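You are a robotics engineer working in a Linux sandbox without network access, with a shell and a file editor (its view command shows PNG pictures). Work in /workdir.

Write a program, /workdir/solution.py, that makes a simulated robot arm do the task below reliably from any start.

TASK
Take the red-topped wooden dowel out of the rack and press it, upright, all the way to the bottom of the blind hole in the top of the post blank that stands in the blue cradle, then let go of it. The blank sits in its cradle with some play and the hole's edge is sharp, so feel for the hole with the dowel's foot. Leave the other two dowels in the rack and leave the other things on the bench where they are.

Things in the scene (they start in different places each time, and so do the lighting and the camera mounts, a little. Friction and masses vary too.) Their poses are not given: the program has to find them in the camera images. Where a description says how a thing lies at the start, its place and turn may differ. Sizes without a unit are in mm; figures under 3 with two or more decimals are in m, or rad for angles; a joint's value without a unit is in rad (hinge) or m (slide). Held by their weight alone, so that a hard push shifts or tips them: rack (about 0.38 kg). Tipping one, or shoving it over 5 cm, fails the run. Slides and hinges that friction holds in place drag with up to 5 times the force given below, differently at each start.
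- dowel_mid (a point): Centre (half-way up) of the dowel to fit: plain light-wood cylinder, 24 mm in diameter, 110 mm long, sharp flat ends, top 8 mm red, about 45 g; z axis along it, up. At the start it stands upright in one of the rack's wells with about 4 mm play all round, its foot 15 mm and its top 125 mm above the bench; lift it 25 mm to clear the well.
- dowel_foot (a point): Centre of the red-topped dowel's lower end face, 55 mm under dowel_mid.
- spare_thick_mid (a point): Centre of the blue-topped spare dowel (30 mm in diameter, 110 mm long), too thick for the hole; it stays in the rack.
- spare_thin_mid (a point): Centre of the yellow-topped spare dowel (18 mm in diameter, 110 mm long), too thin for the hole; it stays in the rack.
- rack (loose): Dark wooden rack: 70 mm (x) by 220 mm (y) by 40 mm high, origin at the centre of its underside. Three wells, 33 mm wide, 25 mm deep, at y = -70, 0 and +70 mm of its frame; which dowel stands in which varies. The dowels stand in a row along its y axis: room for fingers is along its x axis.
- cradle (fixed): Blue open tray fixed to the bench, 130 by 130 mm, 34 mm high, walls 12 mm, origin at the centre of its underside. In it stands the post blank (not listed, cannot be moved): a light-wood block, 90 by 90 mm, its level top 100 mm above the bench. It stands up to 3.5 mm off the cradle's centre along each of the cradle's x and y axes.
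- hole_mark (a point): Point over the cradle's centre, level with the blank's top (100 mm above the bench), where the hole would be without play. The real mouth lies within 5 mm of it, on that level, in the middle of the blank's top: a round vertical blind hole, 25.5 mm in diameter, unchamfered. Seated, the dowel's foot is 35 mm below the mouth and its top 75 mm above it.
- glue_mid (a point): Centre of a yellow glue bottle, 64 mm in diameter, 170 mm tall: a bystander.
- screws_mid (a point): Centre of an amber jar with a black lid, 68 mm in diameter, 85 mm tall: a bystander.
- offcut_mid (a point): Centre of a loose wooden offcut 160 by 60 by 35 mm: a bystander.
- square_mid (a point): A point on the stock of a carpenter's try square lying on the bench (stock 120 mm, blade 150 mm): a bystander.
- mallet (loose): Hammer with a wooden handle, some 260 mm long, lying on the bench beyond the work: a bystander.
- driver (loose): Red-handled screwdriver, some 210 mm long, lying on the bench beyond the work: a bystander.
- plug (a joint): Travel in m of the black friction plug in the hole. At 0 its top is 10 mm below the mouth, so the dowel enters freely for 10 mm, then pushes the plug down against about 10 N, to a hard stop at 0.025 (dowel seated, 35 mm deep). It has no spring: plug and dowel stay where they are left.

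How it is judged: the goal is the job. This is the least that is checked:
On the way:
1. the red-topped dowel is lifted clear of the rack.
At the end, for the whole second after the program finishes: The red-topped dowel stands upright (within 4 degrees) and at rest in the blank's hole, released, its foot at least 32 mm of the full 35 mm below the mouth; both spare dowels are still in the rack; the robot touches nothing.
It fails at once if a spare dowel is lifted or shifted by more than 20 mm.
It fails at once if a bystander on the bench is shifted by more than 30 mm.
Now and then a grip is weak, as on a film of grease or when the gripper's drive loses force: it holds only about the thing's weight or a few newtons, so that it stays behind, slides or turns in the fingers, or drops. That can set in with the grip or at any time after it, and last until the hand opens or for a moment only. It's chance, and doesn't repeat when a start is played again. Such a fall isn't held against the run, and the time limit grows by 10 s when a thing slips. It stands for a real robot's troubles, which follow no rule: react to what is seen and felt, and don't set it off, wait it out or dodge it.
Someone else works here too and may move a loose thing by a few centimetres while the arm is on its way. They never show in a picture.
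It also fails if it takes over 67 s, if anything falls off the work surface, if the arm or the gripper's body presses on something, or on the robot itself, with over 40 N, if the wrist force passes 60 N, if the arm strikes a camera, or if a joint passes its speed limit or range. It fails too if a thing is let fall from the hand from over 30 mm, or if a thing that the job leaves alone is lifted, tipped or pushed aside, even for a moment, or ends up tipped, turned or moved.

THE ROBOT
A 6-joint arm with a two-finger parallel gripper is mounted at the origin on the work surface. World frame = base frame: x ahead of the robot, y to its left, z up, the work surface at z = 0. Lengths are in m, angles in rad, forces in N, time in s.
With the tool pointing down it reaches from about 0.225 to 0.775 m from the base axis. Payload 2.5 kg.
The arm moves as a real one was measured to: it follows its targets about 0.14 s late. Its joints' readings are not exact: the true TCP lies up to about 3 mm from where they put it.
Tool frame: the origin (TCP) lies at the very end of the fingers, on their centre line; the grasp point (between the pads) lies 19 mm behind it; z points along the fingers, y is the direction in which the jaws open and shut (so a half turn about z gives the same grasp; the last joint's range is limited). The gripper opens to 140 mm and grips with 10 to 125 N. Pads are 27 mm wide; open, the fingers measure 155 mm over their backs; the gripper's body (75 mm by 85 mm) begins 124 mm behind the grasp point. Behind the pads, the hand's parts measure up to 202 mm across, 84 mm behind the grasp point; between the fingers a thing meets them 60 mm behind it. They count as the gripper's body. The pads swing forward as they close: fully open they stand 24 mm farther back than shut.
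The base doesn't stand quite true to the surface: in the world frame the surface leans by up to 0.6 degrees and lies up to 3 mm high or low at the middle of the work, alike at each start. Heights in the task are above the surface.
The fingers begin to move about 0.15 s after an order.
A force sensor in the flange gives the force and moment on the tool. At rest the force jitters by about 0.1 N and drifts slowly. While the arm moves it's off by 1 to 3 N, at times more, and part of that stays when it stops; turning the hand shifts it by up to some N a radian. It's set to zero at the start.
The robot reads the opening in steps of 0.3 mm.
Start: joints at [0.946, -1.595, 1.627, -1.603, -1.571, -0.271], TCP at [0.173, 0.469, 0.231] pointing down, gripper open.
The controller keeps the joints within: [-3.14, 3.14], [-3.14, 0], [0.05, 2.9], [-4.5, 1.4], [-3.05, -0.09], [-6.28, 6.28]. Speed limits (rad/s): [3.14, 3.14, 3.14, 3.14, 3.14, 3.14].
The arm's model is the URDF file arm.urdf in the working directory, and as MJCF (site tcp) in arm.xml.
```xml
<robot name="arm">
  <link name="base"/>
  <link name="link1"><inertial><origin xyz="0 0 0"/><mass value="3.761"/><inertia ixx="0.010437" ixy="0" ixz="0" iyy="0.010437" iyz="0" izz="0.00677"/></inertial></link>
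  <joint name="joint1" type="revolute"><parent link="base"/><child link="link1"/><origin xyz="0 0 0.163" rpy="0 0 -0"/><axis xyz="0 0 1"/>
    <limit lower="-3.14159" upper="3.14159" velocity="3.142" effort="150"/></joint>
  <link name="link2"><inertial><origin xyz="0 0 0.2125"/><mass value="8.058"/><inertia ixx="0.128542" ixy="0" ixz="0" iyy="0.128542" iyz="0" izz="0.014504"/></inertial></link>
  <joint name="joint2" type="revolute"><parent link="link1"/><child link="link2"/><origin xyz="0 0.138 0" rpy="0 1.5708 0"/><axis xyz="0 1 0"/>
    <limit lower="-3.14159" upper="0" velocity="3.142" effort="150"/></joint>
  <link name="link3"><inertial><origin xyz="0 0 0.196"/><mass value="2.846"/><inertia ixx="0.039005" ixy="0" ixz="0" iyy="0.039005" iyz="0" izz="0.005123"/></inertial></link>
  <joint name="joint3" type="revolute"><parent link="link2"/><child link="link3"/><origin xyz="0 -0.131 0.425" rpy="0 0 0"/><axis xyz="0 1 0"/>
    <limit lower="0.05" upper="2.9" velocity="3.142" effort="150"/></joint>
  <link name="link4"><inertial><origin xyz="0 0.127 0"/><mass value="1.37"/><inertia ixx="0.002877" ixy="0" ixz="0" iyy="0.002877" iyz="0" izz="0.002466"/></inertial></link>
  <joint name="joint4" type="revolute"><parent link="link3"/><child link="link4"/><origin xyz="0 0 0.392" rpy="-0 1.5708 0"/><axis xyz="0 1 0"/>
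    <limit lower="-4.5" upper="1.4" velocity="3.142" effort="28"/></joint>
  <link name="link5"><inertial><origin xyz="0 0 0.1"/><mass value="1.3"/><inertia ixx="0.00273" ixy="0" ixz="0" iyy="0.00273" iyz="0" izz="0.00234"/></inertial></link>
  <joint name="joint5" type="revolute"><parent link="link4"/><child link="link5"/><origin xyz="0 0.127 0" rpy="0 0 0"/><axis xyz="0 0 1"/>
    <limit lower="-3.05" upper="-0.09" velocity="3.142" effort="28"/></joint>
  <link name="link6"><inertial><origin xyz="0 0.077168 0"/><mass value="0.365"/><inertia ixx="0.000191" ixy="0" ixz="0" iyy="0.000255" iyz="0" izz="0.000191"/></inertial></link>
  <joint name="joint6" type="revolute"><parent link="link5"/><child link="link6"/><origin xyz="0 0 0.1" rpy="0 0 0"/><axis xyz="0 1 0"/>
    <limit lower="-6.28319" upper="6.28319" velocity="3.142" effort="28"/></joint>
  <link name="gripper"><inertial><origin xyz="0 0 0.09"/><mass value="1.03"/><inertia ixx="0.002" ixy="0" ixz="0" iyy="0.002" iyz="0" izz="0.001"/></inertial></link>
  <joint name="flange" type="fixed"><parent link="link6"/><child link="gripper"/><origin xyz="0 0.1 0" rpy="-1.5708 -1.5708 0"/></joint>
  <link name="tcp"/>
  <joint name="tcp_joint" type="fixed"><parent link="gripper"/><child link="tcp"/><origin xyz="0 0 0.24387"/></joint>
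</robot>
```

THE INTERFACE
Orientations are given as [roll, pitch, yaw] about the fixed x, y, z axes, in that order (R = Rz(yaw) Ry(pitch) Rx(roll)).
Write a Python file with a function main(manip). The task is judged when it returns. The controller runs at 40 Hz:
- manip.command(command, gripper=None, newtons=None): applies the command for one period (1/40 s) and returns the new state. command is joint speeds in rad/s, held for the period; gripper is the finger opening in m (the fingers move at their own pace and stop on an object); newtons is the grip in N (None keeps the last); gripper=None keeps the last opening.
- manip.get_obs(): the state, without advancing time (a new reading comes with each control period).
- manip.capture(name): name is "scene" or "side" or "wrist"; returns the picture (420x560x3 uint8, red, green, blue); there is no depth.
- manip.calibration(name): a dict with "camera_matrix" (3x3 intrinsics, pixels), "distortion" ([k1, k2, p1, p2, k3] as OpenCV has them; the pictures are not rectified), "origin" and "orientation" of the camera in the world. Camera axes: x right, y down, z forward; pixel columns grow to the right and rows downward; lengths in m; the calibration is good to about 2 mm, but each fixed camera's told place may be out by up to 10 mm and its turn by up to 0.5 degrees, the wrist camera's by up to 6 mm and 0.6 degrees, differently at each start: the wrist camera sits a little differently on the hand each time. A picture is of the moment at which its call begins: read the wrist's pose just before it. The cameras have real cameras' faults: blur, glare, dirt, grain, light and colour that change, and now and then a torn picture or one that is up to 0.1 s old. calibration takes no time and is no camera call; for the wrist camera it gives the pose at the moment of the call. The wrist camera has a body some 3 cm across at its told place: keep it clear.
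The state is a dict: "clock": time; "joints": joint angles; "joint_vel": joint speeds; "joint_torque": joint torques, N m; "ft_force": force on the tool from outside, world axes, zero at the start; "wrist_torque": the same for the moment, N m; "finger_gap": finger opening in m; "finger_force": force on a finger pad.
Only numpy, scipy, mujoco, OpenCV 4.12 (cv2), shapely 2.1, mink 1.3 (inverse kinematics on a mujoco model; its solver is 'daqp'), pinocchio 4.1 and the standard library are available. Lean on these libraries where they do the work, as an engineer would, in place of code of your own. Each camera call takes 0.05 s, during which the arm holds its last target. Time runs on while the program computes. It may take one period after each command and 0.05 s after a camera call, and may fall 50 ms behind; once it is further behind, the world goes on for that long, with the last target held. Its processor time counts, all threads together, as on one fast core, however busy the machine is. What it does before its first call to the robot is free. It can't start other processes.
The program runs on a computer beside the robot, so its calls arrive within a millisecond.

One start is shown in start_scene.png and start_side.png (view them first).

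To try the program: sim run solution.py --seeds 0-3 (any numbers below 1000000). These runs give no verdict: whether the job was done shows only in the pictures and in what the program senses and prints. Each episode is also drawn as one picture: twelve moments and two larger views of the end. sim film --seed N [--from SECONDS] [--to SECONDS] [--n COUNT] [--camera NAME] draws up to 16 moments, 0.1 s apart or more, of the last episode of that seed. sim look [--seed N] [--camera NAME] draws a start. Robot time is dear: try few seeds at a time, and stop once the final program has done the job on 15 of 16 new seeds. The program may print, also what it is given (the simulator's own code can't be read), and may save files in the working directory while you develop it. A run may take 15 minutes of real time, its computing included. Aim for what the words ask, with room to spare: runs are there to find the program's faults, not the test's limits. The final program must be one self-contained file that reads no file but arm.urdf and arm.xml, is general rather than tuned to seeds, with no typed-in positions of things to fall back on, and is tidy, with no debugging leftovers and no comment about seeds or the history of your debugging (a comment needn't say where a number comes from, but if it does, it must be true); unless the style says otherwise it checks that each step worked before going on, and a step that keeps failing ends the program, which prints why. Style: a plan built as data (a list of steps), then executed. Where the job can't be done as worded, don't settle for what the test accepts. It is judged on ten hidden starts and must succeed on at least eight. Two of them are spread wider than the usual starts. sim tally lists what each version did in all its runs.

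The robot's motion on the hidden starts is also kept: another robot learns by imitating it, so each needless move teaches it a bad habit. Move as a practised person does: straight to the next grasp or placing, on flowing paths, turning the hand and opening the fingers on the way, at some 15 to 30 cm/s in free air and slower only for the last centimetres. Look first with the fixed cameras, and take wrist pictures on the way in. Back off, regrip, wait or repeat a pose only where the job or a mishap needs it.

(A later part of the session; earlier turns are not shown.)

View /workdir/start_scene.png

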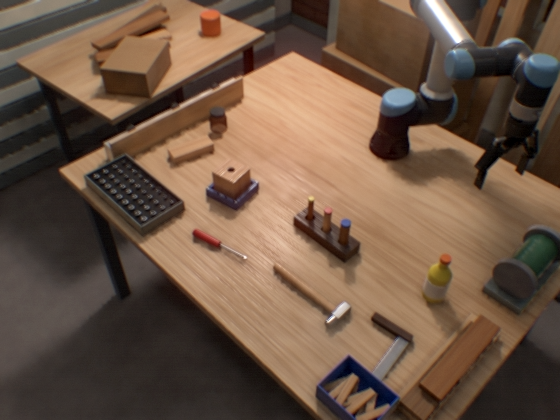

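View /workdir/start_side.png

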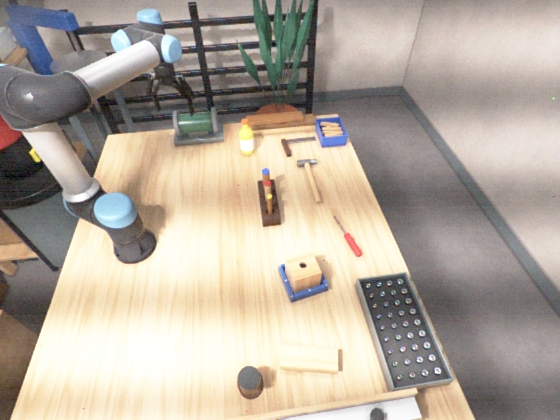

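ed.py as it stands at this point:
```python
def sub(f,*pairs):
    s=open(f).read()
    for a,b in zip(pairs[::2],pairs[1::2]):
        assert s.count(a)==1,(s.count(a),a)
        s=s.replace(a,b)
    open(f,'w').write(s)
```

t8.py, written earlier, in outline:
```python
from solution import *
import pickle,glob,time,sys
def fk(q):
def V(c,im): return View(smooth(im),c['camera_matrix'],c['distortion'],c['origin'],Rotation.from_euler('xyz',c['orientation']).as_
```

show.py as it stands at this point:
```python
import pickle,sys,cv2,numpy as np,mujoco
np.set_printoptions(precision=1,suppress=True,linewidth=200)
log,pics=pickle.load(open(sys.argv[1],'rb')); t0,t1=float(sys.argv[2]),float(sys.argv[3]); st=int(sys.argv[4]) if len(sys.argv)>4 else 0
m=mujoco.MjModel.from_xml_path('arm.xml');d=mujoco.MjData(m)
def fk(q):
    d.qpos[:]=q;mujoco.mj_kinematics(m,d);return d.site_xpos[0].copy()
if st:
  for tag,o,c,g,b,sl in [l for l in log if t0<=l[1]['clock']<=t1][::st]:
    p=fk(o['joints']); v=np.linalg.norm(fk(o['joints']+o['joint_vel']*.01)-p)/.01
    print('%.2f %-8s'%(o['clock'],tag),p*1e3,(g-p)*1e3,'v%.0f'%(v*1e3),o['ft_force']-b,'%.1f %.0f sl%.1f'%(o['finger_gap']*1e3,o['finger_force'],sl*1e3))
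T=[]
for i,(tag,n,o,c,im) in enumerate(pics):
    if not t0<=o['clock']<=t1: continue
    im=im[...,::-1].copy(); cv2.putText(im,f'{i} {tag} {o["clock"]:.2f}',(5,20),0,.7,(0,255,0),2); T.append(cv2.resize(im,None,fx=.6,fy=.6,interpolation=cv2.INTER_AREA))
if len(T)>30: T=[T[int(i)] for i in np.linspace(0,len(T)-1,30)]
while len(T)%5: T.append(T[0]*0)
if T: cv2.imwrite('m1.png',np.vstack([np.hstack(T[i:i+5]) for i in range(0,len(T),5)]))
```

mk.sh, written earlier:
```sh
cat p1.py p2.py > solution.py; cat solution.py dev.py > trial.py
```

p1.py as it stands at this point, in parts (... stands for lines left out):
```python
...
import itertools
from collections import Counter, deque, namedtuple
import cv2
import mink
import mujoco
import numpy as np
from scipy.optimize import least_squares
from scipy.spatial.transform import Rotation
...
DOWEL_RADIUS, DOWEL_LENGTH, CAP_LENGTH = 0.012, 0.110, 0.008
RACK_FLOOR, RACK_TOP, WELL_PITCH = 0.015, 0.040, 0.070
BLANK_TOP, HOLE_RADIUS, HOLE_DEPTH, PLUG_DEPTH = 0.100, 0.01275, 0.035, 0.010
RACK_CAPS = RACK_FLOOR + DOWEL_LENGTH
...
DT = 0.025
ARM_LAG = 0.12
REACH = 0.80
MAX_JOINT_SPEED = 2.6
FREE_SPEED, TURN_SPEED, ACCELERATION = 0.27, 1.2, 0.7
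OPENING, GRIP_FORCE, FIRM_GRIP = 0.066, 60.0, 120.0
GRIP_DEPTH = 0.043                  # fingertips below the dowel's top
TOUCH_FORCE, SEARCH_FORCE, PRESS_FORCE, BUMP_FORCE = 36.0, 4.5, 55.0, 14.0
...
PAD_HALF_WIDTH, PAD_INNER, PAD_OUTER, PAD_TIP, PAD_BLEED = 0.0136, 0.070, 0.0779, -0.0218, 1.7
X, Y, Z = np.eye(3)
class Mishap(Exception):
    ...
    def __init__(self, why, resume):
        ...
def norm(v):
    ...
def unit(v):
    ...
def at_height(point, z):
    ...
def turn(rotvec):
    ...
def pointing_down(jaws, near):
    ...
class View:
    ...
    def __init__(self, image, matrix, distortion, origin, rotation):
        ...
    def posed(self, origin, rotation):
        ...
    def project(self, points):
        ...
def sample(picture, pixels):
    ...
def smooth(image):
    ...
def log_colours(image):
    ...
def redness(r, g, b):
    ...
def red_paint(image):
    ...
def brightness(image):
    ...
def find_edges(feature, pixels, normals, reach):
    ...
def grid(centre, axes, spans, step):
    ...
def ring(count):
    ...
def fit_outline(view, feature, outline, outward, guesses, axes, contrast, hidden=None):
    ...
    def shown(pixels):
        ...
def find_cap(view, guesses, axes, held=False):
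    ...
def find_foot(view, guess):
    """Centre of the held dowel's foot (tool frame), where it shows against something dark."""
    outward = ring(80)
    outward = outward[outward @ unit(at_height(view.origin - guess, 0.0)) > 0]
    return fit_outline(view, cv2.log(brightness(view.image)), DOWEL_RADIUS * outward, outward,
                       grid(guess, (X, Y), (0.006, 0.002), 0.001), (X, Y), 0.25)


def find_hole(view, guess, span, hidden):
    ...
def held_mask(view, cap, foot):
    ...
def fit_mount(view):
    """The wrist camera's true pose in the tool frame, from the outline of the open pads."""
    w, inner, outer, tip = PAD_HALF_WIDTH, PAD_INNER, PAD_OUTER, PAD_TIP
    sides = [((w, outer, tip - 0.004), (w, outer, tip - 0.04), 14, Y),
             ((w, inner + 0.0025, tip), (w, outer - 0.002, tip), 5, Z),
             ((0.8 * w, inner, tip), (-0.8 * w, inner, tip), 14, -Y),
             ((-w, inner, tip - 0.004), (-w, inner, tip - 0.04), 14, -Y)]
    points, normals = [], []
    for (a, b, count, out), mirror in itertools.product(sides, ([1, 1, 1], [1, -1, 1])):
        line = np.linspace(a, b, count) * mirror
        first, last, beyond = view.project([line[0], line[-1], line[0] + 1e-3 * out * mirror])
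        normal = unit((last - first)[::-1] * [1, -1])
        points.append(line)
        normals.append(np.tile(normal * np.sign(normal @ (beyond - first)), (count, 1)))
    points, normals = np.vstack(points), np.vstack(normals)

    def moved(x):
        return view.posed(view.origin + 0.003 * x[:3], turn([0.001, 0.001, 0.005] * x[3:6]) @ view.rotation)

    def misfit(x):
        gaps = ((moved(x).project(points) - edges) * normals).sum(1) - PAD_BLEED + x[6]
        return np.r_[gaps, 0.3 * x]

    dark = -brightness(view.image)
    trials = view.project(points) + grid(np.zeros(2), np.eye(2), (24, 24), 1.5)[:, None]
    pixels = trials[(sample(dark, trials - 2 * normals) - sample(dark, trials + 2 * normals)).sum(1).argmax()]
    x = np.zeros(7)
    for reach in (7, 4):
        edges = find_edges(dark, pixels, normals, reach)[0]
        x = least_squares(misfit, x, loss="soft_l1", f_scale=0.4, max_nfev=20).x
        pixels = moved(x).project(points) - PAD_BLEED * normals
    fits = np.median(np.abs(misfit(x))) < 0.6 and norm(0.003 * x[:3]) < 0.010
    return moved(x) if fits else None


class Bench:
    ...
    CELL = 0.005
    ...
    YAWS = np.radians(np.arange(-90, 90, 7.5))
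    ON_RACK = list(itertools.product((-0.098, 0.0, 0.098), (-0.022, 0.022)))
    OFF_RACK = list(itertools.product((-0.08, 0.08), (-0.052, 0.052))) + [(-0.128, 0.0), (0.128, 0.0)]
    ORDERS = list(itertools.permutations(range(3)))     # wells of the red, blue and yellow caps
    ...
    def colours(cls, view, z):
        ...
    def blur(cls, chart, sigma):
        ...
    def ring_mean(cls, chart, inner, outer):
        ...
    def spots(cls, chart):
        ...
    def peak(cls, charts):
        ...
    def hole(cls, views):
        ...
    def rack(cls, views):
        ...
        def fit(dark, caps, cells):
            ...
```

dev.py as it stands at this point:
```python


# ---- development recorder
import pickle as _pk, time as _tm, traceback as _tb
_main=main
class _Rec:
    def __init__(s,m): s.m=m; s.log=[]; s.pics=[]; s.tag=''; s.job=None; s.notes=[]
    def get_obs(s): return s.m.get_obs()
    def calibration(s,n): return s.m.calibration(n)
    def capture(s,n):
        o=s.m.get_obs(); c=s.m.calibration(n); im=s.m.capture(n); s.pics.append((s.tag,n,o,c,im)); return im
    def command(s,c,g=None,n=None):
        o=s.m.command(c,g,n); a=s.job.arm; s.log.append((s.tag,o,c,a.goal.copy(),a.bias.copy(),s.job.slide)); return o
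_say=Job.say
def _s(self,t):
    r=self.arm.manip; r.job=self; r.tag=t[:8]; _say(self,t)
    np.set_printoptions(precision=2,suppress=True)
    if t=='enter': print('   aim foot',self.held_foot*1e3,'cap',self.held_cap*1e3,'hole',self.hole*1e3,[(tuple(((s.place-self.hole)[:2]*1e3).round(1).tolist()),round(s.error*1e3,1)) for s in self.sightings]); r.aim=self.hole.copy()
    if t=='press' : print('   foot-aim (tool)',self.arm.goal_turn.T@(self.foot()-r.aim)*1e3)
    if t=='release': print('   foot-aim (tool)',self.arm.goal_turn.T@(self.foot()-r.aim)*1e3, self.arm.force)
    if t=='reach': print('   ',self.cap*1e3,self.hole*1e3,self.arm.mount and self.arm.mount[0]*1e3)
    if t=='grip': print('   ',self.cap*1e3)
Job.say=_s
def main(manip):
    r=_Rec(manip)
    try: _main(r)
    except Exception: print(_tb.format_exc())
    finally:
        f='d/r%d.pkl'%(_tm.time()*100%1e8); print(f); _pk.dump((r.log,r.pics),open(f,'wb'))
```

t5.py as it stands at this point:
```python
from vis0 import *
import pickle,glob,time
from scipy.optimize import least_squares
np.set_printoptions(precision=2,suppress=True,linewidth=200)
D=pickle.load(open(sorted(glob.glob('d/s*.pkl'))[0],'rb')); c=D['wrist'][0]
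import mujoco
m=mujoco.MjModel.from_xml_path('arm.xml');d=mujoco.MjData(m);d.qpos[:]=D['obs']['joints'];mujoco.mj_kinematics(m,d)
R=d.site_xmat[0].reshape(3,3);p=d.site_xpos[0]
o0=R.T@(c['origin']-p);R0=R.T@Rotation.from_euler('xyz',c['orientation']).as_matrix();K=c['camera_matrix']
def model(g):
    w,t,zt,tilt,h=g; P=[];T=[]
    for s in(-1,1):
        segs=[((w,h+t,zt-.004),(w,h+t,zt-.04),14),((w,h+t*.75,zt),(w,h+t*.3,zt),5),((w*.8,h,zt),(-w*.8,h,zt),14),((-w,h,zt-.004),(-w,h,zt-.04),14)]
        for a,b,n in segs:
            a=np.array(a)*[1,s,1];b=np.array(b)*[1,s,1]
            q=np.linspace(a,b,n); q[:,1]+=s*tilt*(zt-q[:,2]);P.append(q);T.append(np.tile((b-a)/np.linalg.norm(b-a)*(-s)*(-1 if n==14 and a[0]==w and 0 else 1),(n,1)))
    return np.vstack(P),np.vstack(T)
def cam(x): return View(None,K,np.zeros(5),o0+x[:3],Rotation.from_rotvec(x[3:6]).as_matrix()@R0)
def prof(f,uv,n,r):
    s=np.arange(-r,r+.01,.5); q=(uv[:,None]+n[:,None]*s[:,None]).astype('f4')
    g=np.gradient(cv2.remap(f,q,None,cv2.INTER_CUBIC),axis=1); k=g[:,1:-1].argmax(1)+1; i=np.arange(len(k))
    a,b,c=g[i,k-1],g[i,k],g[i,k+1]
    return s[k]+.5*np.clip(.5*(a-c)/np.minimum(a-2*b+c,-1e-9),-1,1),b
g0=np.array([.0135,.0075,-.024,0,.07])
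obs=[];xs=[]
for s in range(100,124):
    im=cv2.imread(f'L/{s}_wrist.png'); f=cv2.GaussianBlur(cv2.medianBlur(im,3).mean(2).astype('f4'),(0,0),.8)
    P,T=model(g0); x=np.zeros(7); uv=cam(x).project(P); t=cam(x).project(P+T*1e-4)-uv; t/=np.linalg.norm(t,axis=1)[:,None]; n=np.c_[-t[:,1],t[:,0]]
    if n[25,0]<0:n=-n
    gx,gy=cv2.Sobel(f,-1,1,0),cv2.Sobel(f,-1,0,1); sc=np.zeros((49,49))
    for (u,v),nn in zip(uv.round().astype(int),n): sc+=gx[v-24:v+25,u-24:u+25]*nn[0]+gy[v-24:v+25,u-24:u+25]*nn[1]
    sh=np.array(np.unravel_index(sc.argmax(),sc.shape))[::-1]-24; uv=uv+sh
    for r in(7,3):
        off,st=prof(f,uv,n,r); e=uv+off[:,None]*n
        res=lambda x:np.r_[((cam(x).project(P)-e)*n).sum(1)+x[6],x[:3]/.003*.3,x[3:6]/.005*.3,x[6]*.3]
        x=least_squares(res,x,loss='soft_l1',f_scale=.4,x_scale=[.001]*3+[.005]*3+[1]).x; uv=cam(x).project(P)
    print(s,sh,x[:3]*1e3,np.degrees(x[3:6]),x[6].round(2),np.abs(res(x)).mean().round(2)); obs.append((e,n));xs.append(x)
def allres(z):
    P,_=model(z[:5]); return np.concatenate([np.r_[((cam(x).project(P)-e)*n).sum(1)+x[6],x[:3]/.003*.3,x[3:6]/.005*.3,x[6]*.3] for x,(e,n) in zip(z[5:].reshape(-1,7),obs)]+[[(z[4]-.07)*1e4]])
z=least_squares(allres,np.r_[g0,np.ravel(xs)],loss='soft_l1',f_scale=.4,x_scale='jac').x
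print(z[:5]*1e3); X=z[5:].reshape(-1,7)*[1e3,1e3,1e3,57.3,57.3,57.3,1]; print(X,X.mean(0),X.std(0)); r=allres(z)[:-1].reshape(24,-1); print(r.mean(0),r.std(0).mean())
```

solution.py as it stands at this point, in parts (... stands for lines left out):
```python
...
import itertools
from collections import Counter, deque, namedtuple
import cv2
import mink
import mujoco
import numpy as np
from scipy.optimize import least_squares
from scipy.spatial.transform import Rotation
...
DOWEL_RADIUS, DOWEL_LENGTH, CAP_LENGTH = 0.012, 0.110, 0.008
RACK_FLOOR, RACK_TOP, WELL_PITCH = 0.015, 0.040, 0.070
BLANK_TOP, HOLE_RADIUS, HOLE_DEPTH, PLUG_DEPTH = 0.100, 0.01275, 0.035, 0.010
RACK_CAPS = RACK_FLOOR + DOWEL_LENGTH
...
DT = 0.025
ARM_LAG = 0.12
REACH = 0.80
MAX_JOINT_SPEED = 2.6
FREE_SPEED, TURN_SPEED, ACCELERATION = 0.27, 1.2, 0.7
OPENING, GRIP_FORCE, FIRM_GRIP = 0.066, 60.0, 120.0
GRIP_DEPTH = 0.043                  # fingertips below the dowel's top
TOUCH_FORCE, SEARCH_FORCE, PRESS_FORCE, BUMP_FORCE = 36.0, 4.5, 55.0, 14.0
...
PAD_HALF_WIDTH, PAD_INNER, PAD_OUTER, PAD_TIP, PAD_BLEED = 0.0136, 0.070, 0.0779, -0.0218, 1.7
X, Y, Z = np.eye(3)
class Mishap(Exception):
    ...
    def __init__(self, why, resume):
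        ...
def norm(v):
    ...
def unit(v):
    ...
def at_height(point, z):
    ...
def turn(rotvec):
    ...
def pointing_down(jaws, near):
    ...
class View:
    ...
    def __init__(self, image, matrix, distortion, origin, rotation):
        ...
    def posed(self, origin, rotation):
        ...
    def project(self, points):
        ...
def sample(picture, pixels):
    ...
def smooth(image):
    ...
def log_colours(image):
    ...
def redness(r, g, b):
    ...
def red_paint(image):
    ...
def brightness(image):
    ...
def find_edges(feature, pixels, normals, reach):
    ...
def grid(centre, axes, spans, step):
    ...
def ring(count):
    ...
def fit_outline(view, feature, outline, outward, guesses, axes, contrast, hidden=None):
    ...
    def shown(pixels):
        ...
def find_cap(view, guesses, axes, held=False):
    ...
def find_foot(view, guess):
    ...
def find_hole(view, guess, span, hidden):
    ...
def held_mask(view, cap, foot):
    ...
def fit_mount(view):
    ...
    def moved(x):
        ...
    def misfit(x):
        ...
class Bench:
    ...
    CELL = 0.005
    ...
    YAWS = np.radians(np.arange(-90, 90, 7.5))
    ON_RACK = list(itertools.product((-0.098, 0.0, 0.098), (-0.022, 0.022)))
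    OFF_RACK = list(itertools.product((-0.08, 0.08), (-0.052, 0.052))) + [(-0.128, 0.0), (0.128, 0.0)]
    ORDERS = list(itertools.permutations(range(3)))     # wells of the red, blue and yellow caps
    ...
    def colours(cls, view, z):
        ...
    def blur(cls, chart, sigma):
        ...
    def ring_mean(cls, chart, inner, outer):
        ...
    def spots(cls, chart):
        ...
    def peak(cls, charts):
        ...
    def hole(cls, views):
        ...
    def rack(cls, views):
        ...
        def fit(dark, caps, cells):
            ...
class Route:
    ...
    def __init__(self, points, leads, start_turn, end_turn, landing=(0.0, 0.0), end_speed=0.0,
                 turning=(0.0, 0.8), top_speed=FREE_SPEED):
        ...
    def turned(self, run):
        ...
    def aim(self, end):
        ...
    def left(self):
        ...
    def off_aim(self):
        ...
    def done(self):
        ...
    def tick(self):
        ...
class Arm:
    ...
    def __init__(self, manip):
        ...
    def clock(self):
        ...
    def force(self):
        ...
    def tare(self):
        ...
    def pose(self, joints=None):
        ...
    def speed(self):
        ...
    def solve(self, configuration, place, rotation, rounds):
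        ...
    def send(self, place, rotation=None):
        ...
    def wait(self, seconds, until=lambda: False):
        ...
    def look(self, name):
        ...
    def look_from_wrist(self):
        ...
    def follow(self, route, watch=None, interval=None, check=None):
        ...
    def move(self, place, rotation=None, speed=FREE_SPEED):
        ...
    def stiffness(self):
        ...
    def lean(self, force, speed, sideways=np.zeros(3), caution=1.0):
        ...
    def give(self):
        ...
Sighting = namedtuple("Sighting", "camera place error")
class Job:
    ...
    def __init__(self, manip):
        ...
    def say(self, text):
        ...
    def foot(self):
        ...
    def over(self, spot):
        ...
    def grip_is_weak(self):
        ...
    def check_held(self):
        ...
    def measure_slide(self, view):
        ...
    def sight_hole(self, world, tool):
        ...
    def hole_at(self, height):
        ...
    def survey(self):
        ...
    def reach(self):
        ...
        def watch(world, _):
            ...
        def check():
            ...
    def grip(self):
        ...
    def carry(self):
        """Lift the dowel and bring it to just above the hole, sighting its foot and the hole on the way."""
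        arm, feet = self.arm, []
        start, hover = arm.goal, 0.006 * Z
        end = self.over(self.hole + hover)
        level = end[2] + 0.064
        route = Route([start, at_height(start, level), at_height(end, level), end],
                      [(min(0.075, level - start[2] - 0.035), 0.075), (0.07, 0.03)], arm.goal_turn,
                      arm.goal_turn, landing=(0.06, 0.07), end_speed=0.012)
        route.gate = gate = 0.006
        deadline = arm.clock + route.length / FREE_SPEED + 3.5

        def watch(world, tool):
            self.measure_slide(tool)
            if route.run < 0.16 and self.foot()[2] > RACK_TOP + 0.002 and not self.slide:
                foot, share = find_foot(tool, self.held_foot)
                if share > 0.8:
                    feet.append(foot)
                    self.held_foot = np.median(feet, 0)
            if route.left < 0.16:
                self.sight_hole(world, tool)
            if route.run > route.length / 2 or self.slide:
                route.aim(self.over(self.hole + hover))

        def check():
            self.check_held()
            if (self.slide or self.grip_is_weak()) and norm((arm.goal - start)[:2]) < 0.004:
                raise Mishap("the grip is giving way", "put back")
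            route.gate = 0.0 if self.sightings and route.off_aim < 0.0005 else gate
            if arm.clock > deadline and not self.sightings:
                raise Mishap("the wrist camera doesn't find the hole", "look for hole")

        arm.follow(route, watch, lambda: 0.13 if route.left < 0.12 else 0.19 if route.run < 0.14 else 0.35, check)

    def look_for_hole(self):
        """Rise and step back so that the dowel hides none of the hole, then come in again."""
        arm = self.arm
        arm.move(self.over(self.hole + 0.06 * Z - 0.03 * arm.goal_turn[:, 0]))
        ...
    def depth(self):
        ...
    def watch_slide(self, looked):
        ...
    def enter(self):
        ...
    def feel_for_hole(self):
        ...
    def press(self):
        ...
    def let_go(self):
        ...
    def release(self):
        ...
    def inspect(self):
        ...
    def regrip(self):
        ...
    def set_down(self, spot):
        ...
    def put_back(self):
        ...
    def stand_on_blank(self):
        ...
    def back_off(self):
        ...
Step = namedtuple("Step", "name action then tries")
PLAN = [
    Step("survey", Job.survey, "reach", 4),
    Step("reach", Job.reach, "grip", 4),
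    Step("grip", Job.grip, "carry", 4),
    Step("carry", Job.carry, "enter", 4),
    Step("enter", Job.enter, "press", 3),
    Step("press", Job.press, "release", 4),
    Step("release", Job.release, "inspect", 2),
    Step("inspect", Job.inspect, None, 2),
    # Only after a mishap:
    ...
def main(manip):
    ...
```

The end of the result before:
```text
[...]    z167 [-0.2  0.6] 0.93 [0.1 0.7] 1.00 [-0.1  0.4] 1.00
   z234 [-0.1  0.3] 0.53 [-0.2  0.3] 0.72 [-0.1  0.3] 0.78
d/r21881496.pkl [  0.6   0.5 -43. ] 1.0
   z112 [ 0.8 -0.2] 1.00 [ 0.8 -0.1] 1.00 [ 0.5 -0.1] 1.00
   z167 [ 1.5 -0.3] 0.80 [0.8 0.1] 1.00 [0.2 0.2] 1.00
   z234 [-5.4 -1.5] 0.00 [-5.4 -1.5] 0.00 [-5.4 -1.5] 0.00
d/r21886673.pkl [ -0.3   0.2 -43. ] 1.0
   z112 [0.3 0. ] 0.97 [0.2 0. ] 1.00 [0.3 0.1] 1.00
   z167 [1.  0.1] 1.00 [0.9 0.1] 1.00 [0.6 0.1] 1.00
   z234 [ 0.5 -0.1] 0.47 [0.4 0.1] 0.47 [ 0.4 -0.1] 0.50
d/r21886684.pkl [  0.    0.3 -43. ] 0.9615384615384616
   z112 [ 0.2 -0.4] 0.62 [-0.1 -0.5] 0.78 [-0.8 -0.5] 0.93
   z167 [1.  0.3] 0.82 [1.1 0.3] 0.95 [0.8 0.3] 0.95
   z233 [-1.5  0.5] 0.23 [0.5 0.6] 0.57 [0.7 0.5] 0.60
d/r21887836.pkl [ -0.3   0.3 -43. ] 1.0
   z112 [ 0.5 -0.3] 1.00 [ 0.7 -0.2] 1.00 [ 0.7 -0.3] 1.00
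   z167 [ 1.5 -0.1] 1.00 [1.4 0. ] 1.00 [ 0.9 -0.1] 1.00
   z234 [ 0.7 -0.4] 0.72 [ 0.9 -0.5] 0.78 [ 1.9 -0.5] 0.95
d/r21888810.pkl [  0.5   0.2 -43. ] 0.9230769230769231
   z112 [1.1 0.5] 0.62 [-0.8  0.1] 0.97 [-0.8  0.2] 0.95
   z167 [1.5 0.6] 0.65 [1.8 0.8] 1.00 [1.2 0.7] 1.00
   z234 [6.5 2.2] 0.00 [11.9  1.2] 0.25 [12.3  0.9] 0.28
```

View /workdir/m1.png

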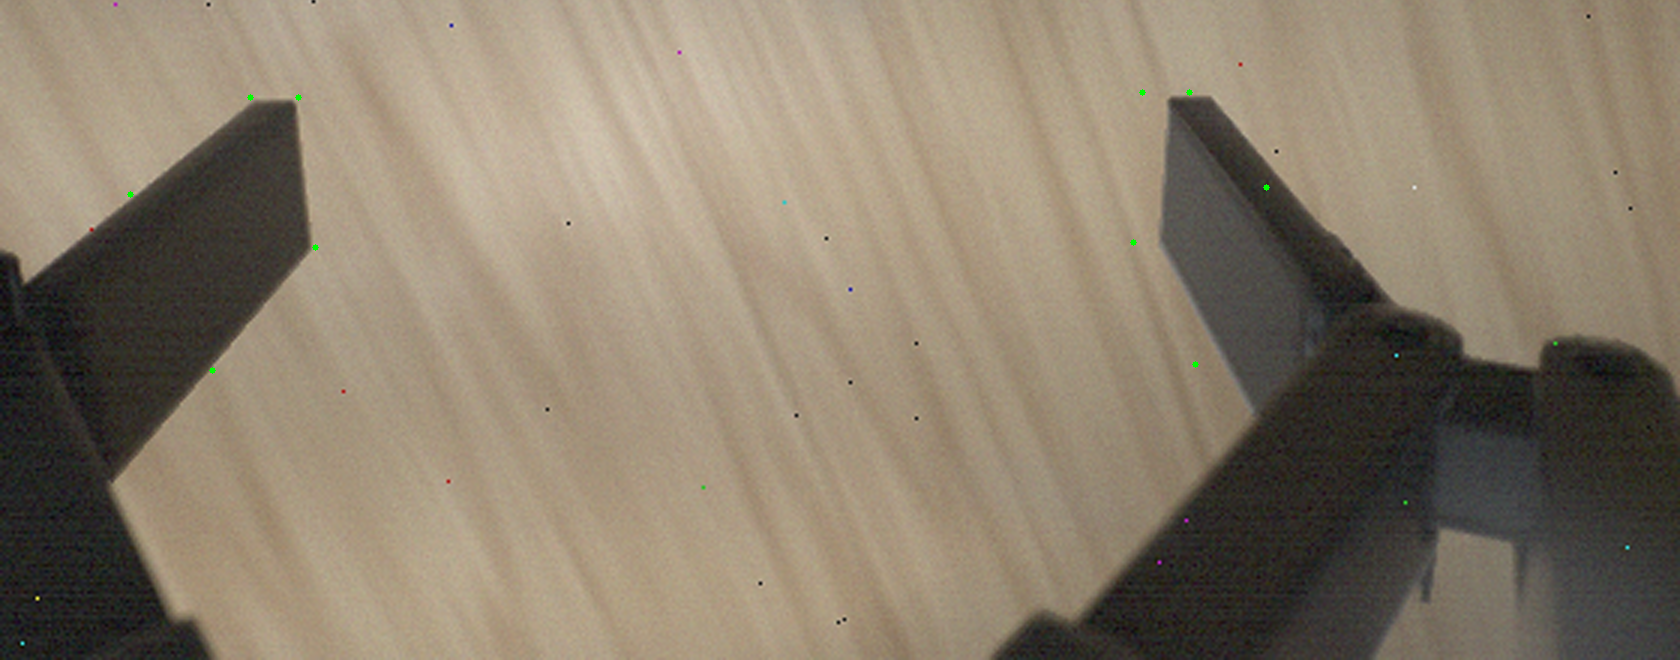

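```bash
cd /workdir; python - <<'E'
from ed import sub
sub('p1.py','''    trials = view.project(points) + grid(np.zeros(2), np.eye(2), (24, 24), 1.5)[:, None]
    pixels = trials[(sample(dark, trials - 2 * normals) - sample(dark, trials + 2 * normals)).sum(1).argmax()]
''','''    pixels = view.project(points)
    for pad in (points[:, 1] > 0, points[:, 1] < 0):
        trials = pixels[pad] + grid(np.zeros(2), np.eye(2), (27, 24), 1.5)[:, None]
        steps = sample(dark, trials - 2 * normals[pad]) - sample(dark, trials + 2 * normals[pad])
        pixels[pad] = trials[steps.sum(1).argmax()]
''','for reach in (7, 4):','for reach in (5, 4):',
'np.median(np.abs(misfit(x))) < 0.6','np.percentile(np.abs(misfit(x)), 75) < 1.0',
'''    return fit_outline(view, cv2.log(brightness(view.image)), DOWEL_RADIUS * outward, outward,
                       grid(guess, (X, Y), (0.006, 0.002), 0.001), (X, Y), 0.25)''',
'''    wood = view.image @ np.float32([1, 1, -1])
    wood /= np.median(sample(wood, view.project(guess - 0.012 * Z + 0.7 * DOWEL_RADIUS * outward))) + 1
    return fit_outline(view, wood, DOWEL_RADIUS * outward, outward,
                       grid(guess, (X, Y), (0.006, 0.002), 0.001), (X, Y), 0.15)''')
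sub('p2.py','self.foot()[2] > RACK_TOP + 0.002','self.foot()[2] > RACK_TOP + 0.015','if share > 0.8:','if share > 0.85:',
'lambda: 0.13 if route.left < 0.12 else 0.19 if route.run < 0.14 else 0.35','lambda: 0.13 if route.left < 0.12 or 0.05 < route.run < 0.15 else 0.3')
sub('dev.py','''        o=s.m.command(c,g,n);''','''        if DROP and s.tag=='carry' and not s.dropped:
            a=s.job.arm; f=np.linalg.norm((a.goal-s.job.cap)[:2])/np.linalg.norm((s.job.hole-s.job.cap)[:2])
            if s.frac is None: s.frac=DROP[int(s.job.hole[0]*1e5)%len(DROP)]
            if f>s.frac or (s.frac==0 and a.goal[2]>.12): s.dropped=1; s.until=a.clock+.3; print('   FORCED DROP',a.clock,s.frac,a.goal)
        if s.job.arm.clock<s.until: g=.03
        o=s.m.command(c,g,n);''','s.notes=[]','s.dropped=0; s.until=-1; s.frac=None','_main=main\n','_main=main\nDROP=[]\n')
E
echo "sed 's/^DROP=\[\]/DROP=[0,.1,.25,.4,.55,.7,.85,.97]/' trial.py > drop.py" >> mk.sh; sh mk.sh; python t8.py | grep pkl; python - <<'E'
from t8 import *
D=pickle.load(open(sorted(glob.glob('d/s*.pkl'))[0],'rb')); c=D['wrist'][0];p,R=fk(D['obs']['joints'])
for s in range(100,124):
    v=V(c,cv2.imread(f'L/{s}_wrist.png')[...,::-1].copy());v=v.posed(R.T@(v.origin-p),R.T@v.rotation);mt=fit_mount(v); print(mt and (mt.origin-v.origin)*1e3,end='')
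E
sim run drop.py --seeds 12-17 | grep -v -e drawn -e File -e '\^' -e raise -e step.action -e _main
```

```text
d/r21858466.pkl [  0.6   0.1 -43. ] 1.0
d/r21861625.pkl [ -0.2  -0.1 -43. ] 1.0
d/r21862504.pkl [  1.   0. -43.] 1.0
d/r21880498.pkl [  0.7   0.  -43. ] 1.0
d/r21881085.pkl [ -0.5   0.5 -43. ] 0.8076923076923077
d/r21881426.pkl [  0.1   0.3 -43. ] 1.0
d/r21881496.pkl [  0.6   0.5 -43. ] 1.0
d/r21886673.pkl [ -0.3   0.2 -43. ] 1.0
d/r21886684.pkl [  0.    0.3 -43. ] 0.9615384615384616
d/r21887836.pkl [ -0.3   0.3 -43. ] 1.0
d/r21888810.pkl [  0.5   0.2 -43. ] 0.9230769230769231
[3.1 0.2 0.5][ 2.  -0.2  1.9][-3.   0.8 -5.4][ 1.8 -3.3 -0.6][2.2 1.6 1.2][-1.6 -4.8  1.1][-1.2 -0.7  2.2][-0.9 -2.2 -2.6][ 3.4  0.2 -3.2]None[ 2.8 -0.1  3. ][ 1.  -0.4  0.6][-1.3 -3.1  1.5][-6.  -1.8 -0.5][ 1.1  0.  -3.3][-2.7  0.3 -5.8][-5.3  2.4 -1.1][-2.8 -0.4 -5.4][-1.3  1.  -2.3][ 4.9 -2.6  2.1][-1.8  2.3 -1.7][-4.1 -3.5  2.4][ 1.1 -1.3 -3.2][0.3 1.  2.5]seed 12: ran (15.45 s, 0.05 s of it while the program computed)
  peaks (forces smoothed over 0.04 s; joint_speed as a share of its limit): {'wrist_N': 3.83, 'joint_speed': 0.26}
  printed:
      0.0 s  survey
      0.0 s  reach
        [502.65 397.59 125.  ] [ 628.95 -328.95  100.  ] [  82.59   18.2  -219.07]
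      2.5 s  grip
        [500.21 396.16 125.  ]
      2.9 s  carry
      3.1 s  carry: the grip is giving way
      3.1 s  put back
      4.0 s  regrip
      4.3 s  grip
        [500.22 396.19 123.82]
      4.7 s  carry
      4.9 s  carry: the grip is giving way
      4.9 s  put back
      5.8 s  regrip
      6.1 s  grip
        [500.22 396.18 123.46]
      6.5 s  carry
       FORCED DROP 9.85 0.97 [ 0.63 -0.31  0.23]
     10.4 s  carry: the dowel has left the fingers
     10.4 s  back off
    Traceback (most recent call last):
    RuntimeError: todo
    
    d/r21905001.pkl
seed 13: ran (13.99 s, 0.09 s of it while the program computed)
  peaks (forces smoothed over 0.04 s; joint_speed as a share of its limit): {'wrist_N': 28.78, 'joint_speed': 0.23}
  printed:
      0.0 s  survey
      0.0 s  reach
        [541.87 218.95 125.  ] [ 510. -150.  100.] [  84.71   14.5  -220.62]
      3.4 s  grip
        [540.36 222.81 125.  ]
      3.8 s  carry
       FORCED DROP 3.7667 0 [0.54 0.22 0.08]
      4.0 s  carry: the grip is giving way
      4.0 s  put back
      4.4 s  regrip
      4.7 s  grip
        [541.49 223.14 131.19]
      5.1 s  carry
      8.2 s  enter
       aim foot [ 0.42  0.1  67.13] cap [  1.78   0.82 -42.87] hole [ 514.19 -151.78  100.  ] [((1.0, 0.3), 0.6), ((0.1, 0.1), 0.4), ((-0.2, -0.1), 0.4), ((-1.0, -0.8), 0.8)]
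      8.3 s  landed on the rim, feeling for the hole
     10.1 s  press
       foot-aim (tool) [1.9  0.33 2.53]
     11.4 s  seated: the plug went down 24.9 mm against 12 N
     11.4 s  release
       foot-aim (tool) [ 1.98  0.61 27.52] [-5.32  3.46 30.26]
     12.6 s  inspect
     12.6 s  done
    d/r21903778.pkl
seed 14: ran (14.31 s, 0.16 s of it while the program computed)
  peaks (forces smoothed over 0.04 s; joint_speed as a share of its limit): {'wrist_N': 37.03, 'joint_speed': 0.38}
  printed:
      0.0 s  survey
      0.0 s  reach
        [493.98 150.41 125.  ] [ 620.56 -248.87  100.  ] [  87.04   16.5  -221.85]
      3.5 s  grip
        [487.75 143.77 125.  ]
      3.9 s  carry
       FORCED DROP 3.8583 0 [0.49 0.14 0.08]
      4.1 s  carry: the grip is giving way
      4.1 s  put back
      4.5 s  regrip
      4.8 s  grip
        [488.9  143.78 131.17]
      5.2 s  carry
      8.5 s  enter
       aim foot [ 2.39  0.2  67.13] cap [  3.21   0.95 -42.87] hole [ 617.05 -254.06  100.  ] [((0.1, 0.0), 0.8), ((-0.1, 0.4), 0.9), ((-0.0, -0.4), 1.0)]
      8.6 s  landed on the rim, feeling for the hole
     10.6 s  press
       foot-aim (tool) [3.02 1.22 1.95]
     11.7 s  seated: the plug went down 25.1 mm against 12 N
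     11.7 s  release
       foot-aim (tool) [ 2.54  1.3  27.14] [-4.06  1.11 26.68]
     13.0 s  inspect
     13.0 s  done
    d/r21903996.pkl
seed 15: ran (11.32 s, 0.29 s of it while the program computed)
  peaks (forces smoothed over 0.04 s; joint_speed as a share of its limit): {'wrist_N': 3.51, 'joint_speed': 0.32}
  printed:
      0.0 s  survey
      0.0 s  reach
        [ 556.83 -271.34  125.  ] [539.38 333.14 100.  ] [  83.74   23.06 -219.06]
      4.5 s  grip
        [ 556.6  -279.18  125.  ]
      4.8 s  carry
       FORCED DROP 5.775 0.1 [ 0.55 -0.22  0.24]
      6.3 s  carry: the dowel has left the fingers
      6.3 s  back off
    Traceback (most recent call last):
    RuntimeError: todo
    
    d/r21902521.pkl
seed 16: ran (12.27 s, 0.07 s of it while the program computed)
  peaks (forces smoothed over 0.04 s; joint_speed as a share of its limit): {'wrist_N': 16.83, 'joint_speed': 0.23}
  printed:
      0.0 s  survey
      0.0 s  reach
        [558.54 212.08 125.  ] [ 526.06 -134.71  100.  ] [  87.8    18.41 -220.  ]
      3.0 s  grip
        [549.99 210.75 125.  ]
      3.4 s  carry
      3.8 s  carry: the grip is giving way
      3.8 s  put back
      4.8 s  regrip
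      5.2 s  grip
        [550.03 210.76 126.93]
      5.5 s  carry
       FORCED DROP 7.15 0.7 [ 0.53 -0.04  0.24]
      7.7 s  carry: the dowel has left the fingers
      7.7 s  back off
    Traceback (most recent call last):
    RuntimeError: todo
    
    d/r21907397.pkl
seed 17: ran (13.97 s)
  peaks (forces smoothed over 0.04 s; joint_speed as a share of its limit): {'wrist_N': 39.75, 'joint_speed': 0.35}
  printed:
      0.0 s  survey
      0.0 s  reach
        [ 476.59 -128.33  125.  ] [458.48  82.83 100.  ] [  80.88   17.65 -219.79]
      3.7 s  grip
        [ 465.96 -127.33  125.  ]
      4.0 s  carry
       FORCED DROP 4.05 0 [ 0.47 -0.13  0.08]
      4.3 s  carry: the grip is giving way
      4.3 s  put back
      4.7 s  regrip
      5.0 s  grip
        [ 466.94 -128.25  131.13]
      5.4 s  carry
      7.9 s  enter
       aim foot [ 3.12  0.37 67.15] cap [  3.12   0.63 -42.85] hole [453.61  86.26 100.  ] [((-0.8, 1.8), 1.9), ((-0.4, 1.4), 1.4), ((-0.2, 0.7), 0.7), ((-0.0, 0.1), 0.4), ((0.1, -0.2), 0.4), ((0.0, -0.6), 0.6)]
      8.3 s  landed on the rim, feeling for the hole
      9.9 s  press
       foot-aim (tool) [1.28 0.44 4.84]
     11.4 s  seated: the plug went down 24.9 mm against 13 N
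     11.4 s  release
       foot-aim (tool) [ 1.08  0.57 29.83] [-5.53 -0.59 27.81]
     12.6 s  inspect
     12.6 s  done
    d/r21908258.pkl
6 run
```

```bash
cd /workdir; python show.py d/r21905001.pkl 2.8 5.1 2; python show.py d/r21907397.pkl 3.3 4 2; python - <<'E'
import pickle,cv2,numpy as np
rows=[]
for f in ['r21905001','r21902521','r21907397']:
    log,pics=pickle.load(open(f'd/{f}.pkl','rb'))
    rows.append(np.hstack([p[4][...,::-1] for p in pics[-3:]]))
cv2.imwrite('m1.png',np.vstack(rows))
E
```

View /workdir/m1.png

```text
2.80 grip     [500.2 396.1  82. ] [ 0.  0. -0.] v2 [-0.4 -0.1 -0. ] 37.5 0 sl0.0
2.85 grip     [500.2 396.2  82. ] [ 0.  0. -0.] v1 [-0.3 -0.3  0. ] 24.9 0 sl0.0
2.95 carry    [500.4 396.2  82.3] [-0.2 -0.1  0.2] v1 [0.2 0.5 2.4] 21.6 59 sl0.0
3.00 carry    [500.3 396.2  82.3] [-0.1 -0.1  2.3] v5 [ 0.3  0.2 -0. ] 21.6 59 sl0.0
3.05 carry    [500.1 396.1  82.7] [0.1 0.  5.8] v19 [ 0.2 -0.  -1.4] 21.6 59 sl0.0
3.10 carry    [500.  396.1  84.4] [0.2 0.1 9.9] v47 [ 0.1 -0.1 -1.5] 22.1 43 sl0.0
3.15 put back [500.  396.   87.5] [0.2 0.1 9.8] v78 [-0.7 -0.1 -0.7] 23.1 16 sl0.0
3.20 put back [500.2 396.1  91.6] [-0.1 -0.1  3.5] v76 [-0.2 -0.2  1.3] 23.4 14 sl0.0
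3.25 put back [500.4 396.2  94.2] [-0.5 -0.4 -2.9] v23 [-0.4  0.4  1.9] 23.4 14 sl0.0
3.30 put back [500.4 396.2  94.1] [-0.7 -0.5 -5.7] v27 [-0.7 -0.   1.6] 23.4 14 sl0.0
3.35 put back [500.1 396.   92.2] [-0.4 -0.4 -5.1] v47 [-0.2  0.1  1.2] 23.4 14 sl0.0
3.40 put back [499.9 395.8  90. ] [-0.2 -0.2 -3.4] v40 [-0.   0.2  0.4] 23.4 14 sl0.0
3.45 put back [499.7 395.6  88.4] [-0.1 -0.1 -2.2] v28 [-0.3 -0.2  1. ] 23.4 14 sl0.0
3.50 put back [499.6 395.6  87.3] [ 0.  -0.  -1.1] v17 [-0.7  0.3  0.9] 23.4 14 sl0.0
3.55 put back [499.6 395.5  86.7] [ 0.1  0.  -0.5] v10 [-0.6  0.8  0.9] 23.4 14 sl0.0
3.60 put back [499.6 395.5  86.4] [ 0.1  0.  -0.2] v3 [-0.2  0.4  0.9] 23.4 14 sl0.0
3.65 put back [499.6 395.5  86.2] [ 0.  0. -1.] v2 [0.3 0.1 0.4] 23.4 14 sl0.0
3.70 put back [499.7 395.5  86. ] [ 0.   0.  -1.8] v8 [ 0.6 -0.1  0.5] 23.4 14 sl0.0
3.75 put back [499.7 395.5  85.4] [-0.   0.  -2.2] v14 [ 0.3  0.1 -0.3] 23.4 14 sl0.0
3.80 put back [499.7 395.5  84.6] [ 0.   0.  -2.3] v17 [ 0.1 -0.1 -0.3] 23.4 14 sl0.0
3.85 put back [499.6 395.5  83.7] [ 0.   0.  -2.3] v19 [ 0.2  0.  -0.4] 23.4 14 sl0.0
3.90 put back [499.6 395.5  82.7] [ 0.   0.  -2.3] v19 [ 0.2  0.  -0.3] 23.4 14 sl0.0
3.95 put back [499.6 395.5  81.8] [ 0.   0.  -2.2] v15 [-0.1  0.   1.7] 23.4 14 sl0.0
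4.00 put back [499.7 395.6  81. ] [-0.  -0.  -2.1] v16 [-0.7  0.   2. ] 23.4 14 sl0.0
4.05 regrip   [499.7 395.6  80.2] [-0.  -0.  -0.3] v15 [-0.6  0.1  1.8] 23.4 14 sl0.0
4.10 regrip   [499.6 395.5  79.9] [ 0.  -0.   1.2] v2 [-0.  -0.   1.6] 23.4 14 sl0.0
4.15 regrip   [499.6 395.5  80. ] [0.1 0.  1. ] v9 [-0.3 -0.3 -0.6] 23.4 13 sl0.0
4.20 regrip   [499.6 395.5  80.5] [0.  0.  0.6] v8 [ 0.1 -0.   0.5] 33.4 0 sl0.0
4.25 regrip   [499.7 395.5  80.8] [0.3 0.3 0.2] v5 [0.3 0.3 0. ] 45.7 0 sl0.0
4.30 regrip   [499.7 395.6  80.9] [ 0.5  0.6 -0.1] v3 [0.3 0.1 0.1] 58.3 0 sl0.0
4.35 grip     [499.9 395.8  80.9] [ 0.3  0.4 -0.1] v5 [ 0.4  0.1 -0.3] 65.5 0 sl0.0
4.40 grip     [500.  396.   80.9] [ 0.2  0.2 -0.1] v4 [ 0.6  0.1 -0.1] 66.0 0 sl0.0
4.45 grip     [500.1 396.1  80.8] [ 0.1  0.1 -0. ] v2 [-0. -0. -0.] 66.0 0 sl0.0
4.50 grip     [500.2 396.1  80.8] [ 0.   0.1 -0. ] v1 [-0.   0.2 -0.2] 56.0 0 sl0.0
4.55 grip     [500.2 396.2  80.8] [0. 0. 0.] v0 [-0.   0.2 -0.3] 43.7 0 sl0.0
4.60 grip     [500.2 396.2  80.8] [0. 0. 0.] v1 [-0.1  0.1 -0.3] 31.1 0 sl0.0
4.65 grip     [500.3 396.2  81. ] [-0.1 -0.1 -0.1] v4 [ 0.4 -0.4  1.2] 21.8 58 sl0.0
4.75 carry    [500.3 396.2  81. ] [-0.1 -0.1  1.1] v2 [0.2 0.3 1.1] 21.8 58 sl0.0
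4.80 carry    [500.2 396.2  81.2] [0. 0. 4.] v9 [-0.1  0.3 -1.3] 21.8 58 sl0.0
4.85 carry    [500.1 396.1  82.2] [0.1 0.1 7.8] v32 [-0.1 -0.6 -1.6] 21.8 59 sl0.0
4.90 carry    [500.  396.1  84.6] [ 0.2  0.1 12. ] v65 [-0.3 -0.1 -1.8] 22.4 43 sl0.0
4.95 put back [500.  396.1  88.5] [ 0.2  0.1 11.5] v96 [0.3 0.7 0.2] 23.4 15 sl0.0
5.00 put back [500.2 396.2  93.4] [-0.1  0.1  4.5] v90 [ 0.6 -0.4  2.1] 23.4 13 sl0.0
5.05 put back [500.5 396.4  96.5] [-0.5  0.1 -2.5] v31 [0.3 0.1 2.8] 23.4 13 sl0.0
5.10 put back [500.5 396.5  96.6] [-0.6  0.1 -7. ] v24 [ 0.1 -0.5  2.1] 23.4 13 sl0.0
3.30 grip     [550.  210.7  82. ] [ 0.  0. -0.] v0 [ 0.5 -0.6  0.2] 37.5 0 sl0.0
3.35 grip     [550.  210.7  82. ] [ 0.  0. -0.] v1 [ 0.4 -0.2  0.3] 24.9 0 sl0.0
3.45 carry    [550.2 210.8  82.3] [-0.2 -0.   0.2] v1 [-0.   0.2  2.4] 21.8 59 sl0.0
3.50 carry    [550.1 210.8  82.3] [-0.1 -0.   2.3] v5 [-0.2  0.  -0.1] 21.8 58 sl0.0
3.55 carry    [549.9 210.7  82.7] [0.1 0.  5.8] v18 [ 0.   0.1 -1.4] 21.8 58 sl0.0
3.60 carry    [549.8 210.7  84.4] [0.2 0.  9.8] v48 [-0.1 -0.2 -1.4] 21.8 58 sl0.0
3.65 carry    [549.7 210.7  87.6] [ 0.2  0.1 14.1] v80 [-0.4 -0.1 -2. ] 21.8 58 sl0.0
3.70 carry    [549.7 210.7  92.4] [ 0.2  0.  18.5] v112 [-0.6 -0.  -1.5] 21.8 58 sl0.0
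3.80 carry    [549.9 210.7 107.9] [ 0.1  0.  26. ] v179 [-0.3 -0.4  0.7] 21.8 58 sl-2.0
3.85 put back [550.1 210.7 116.6] [-0.1 -0.  16.1] v180 [-0.3 -0.3  1.2] 21.8 58 sl-2.0
3.90 put back [550.4 210.8 124.4] [-0.5 -0.1  5.2] v122 [0.3 0.2 3.5] 21.8 58 sl-2.0
3.95 put back [550.6 210.8 128.3] [-0.8 -0.2 -3.5] v33 [ 0.1 -0.1  3.1] 21.8 58 sl-2.0
4.00 put back [550.5 210.8 128.2] [ -0.8  -0.3 -10. ] v32 [-0.2  0.1  2.3] 21.8 58 sl-2.0
```

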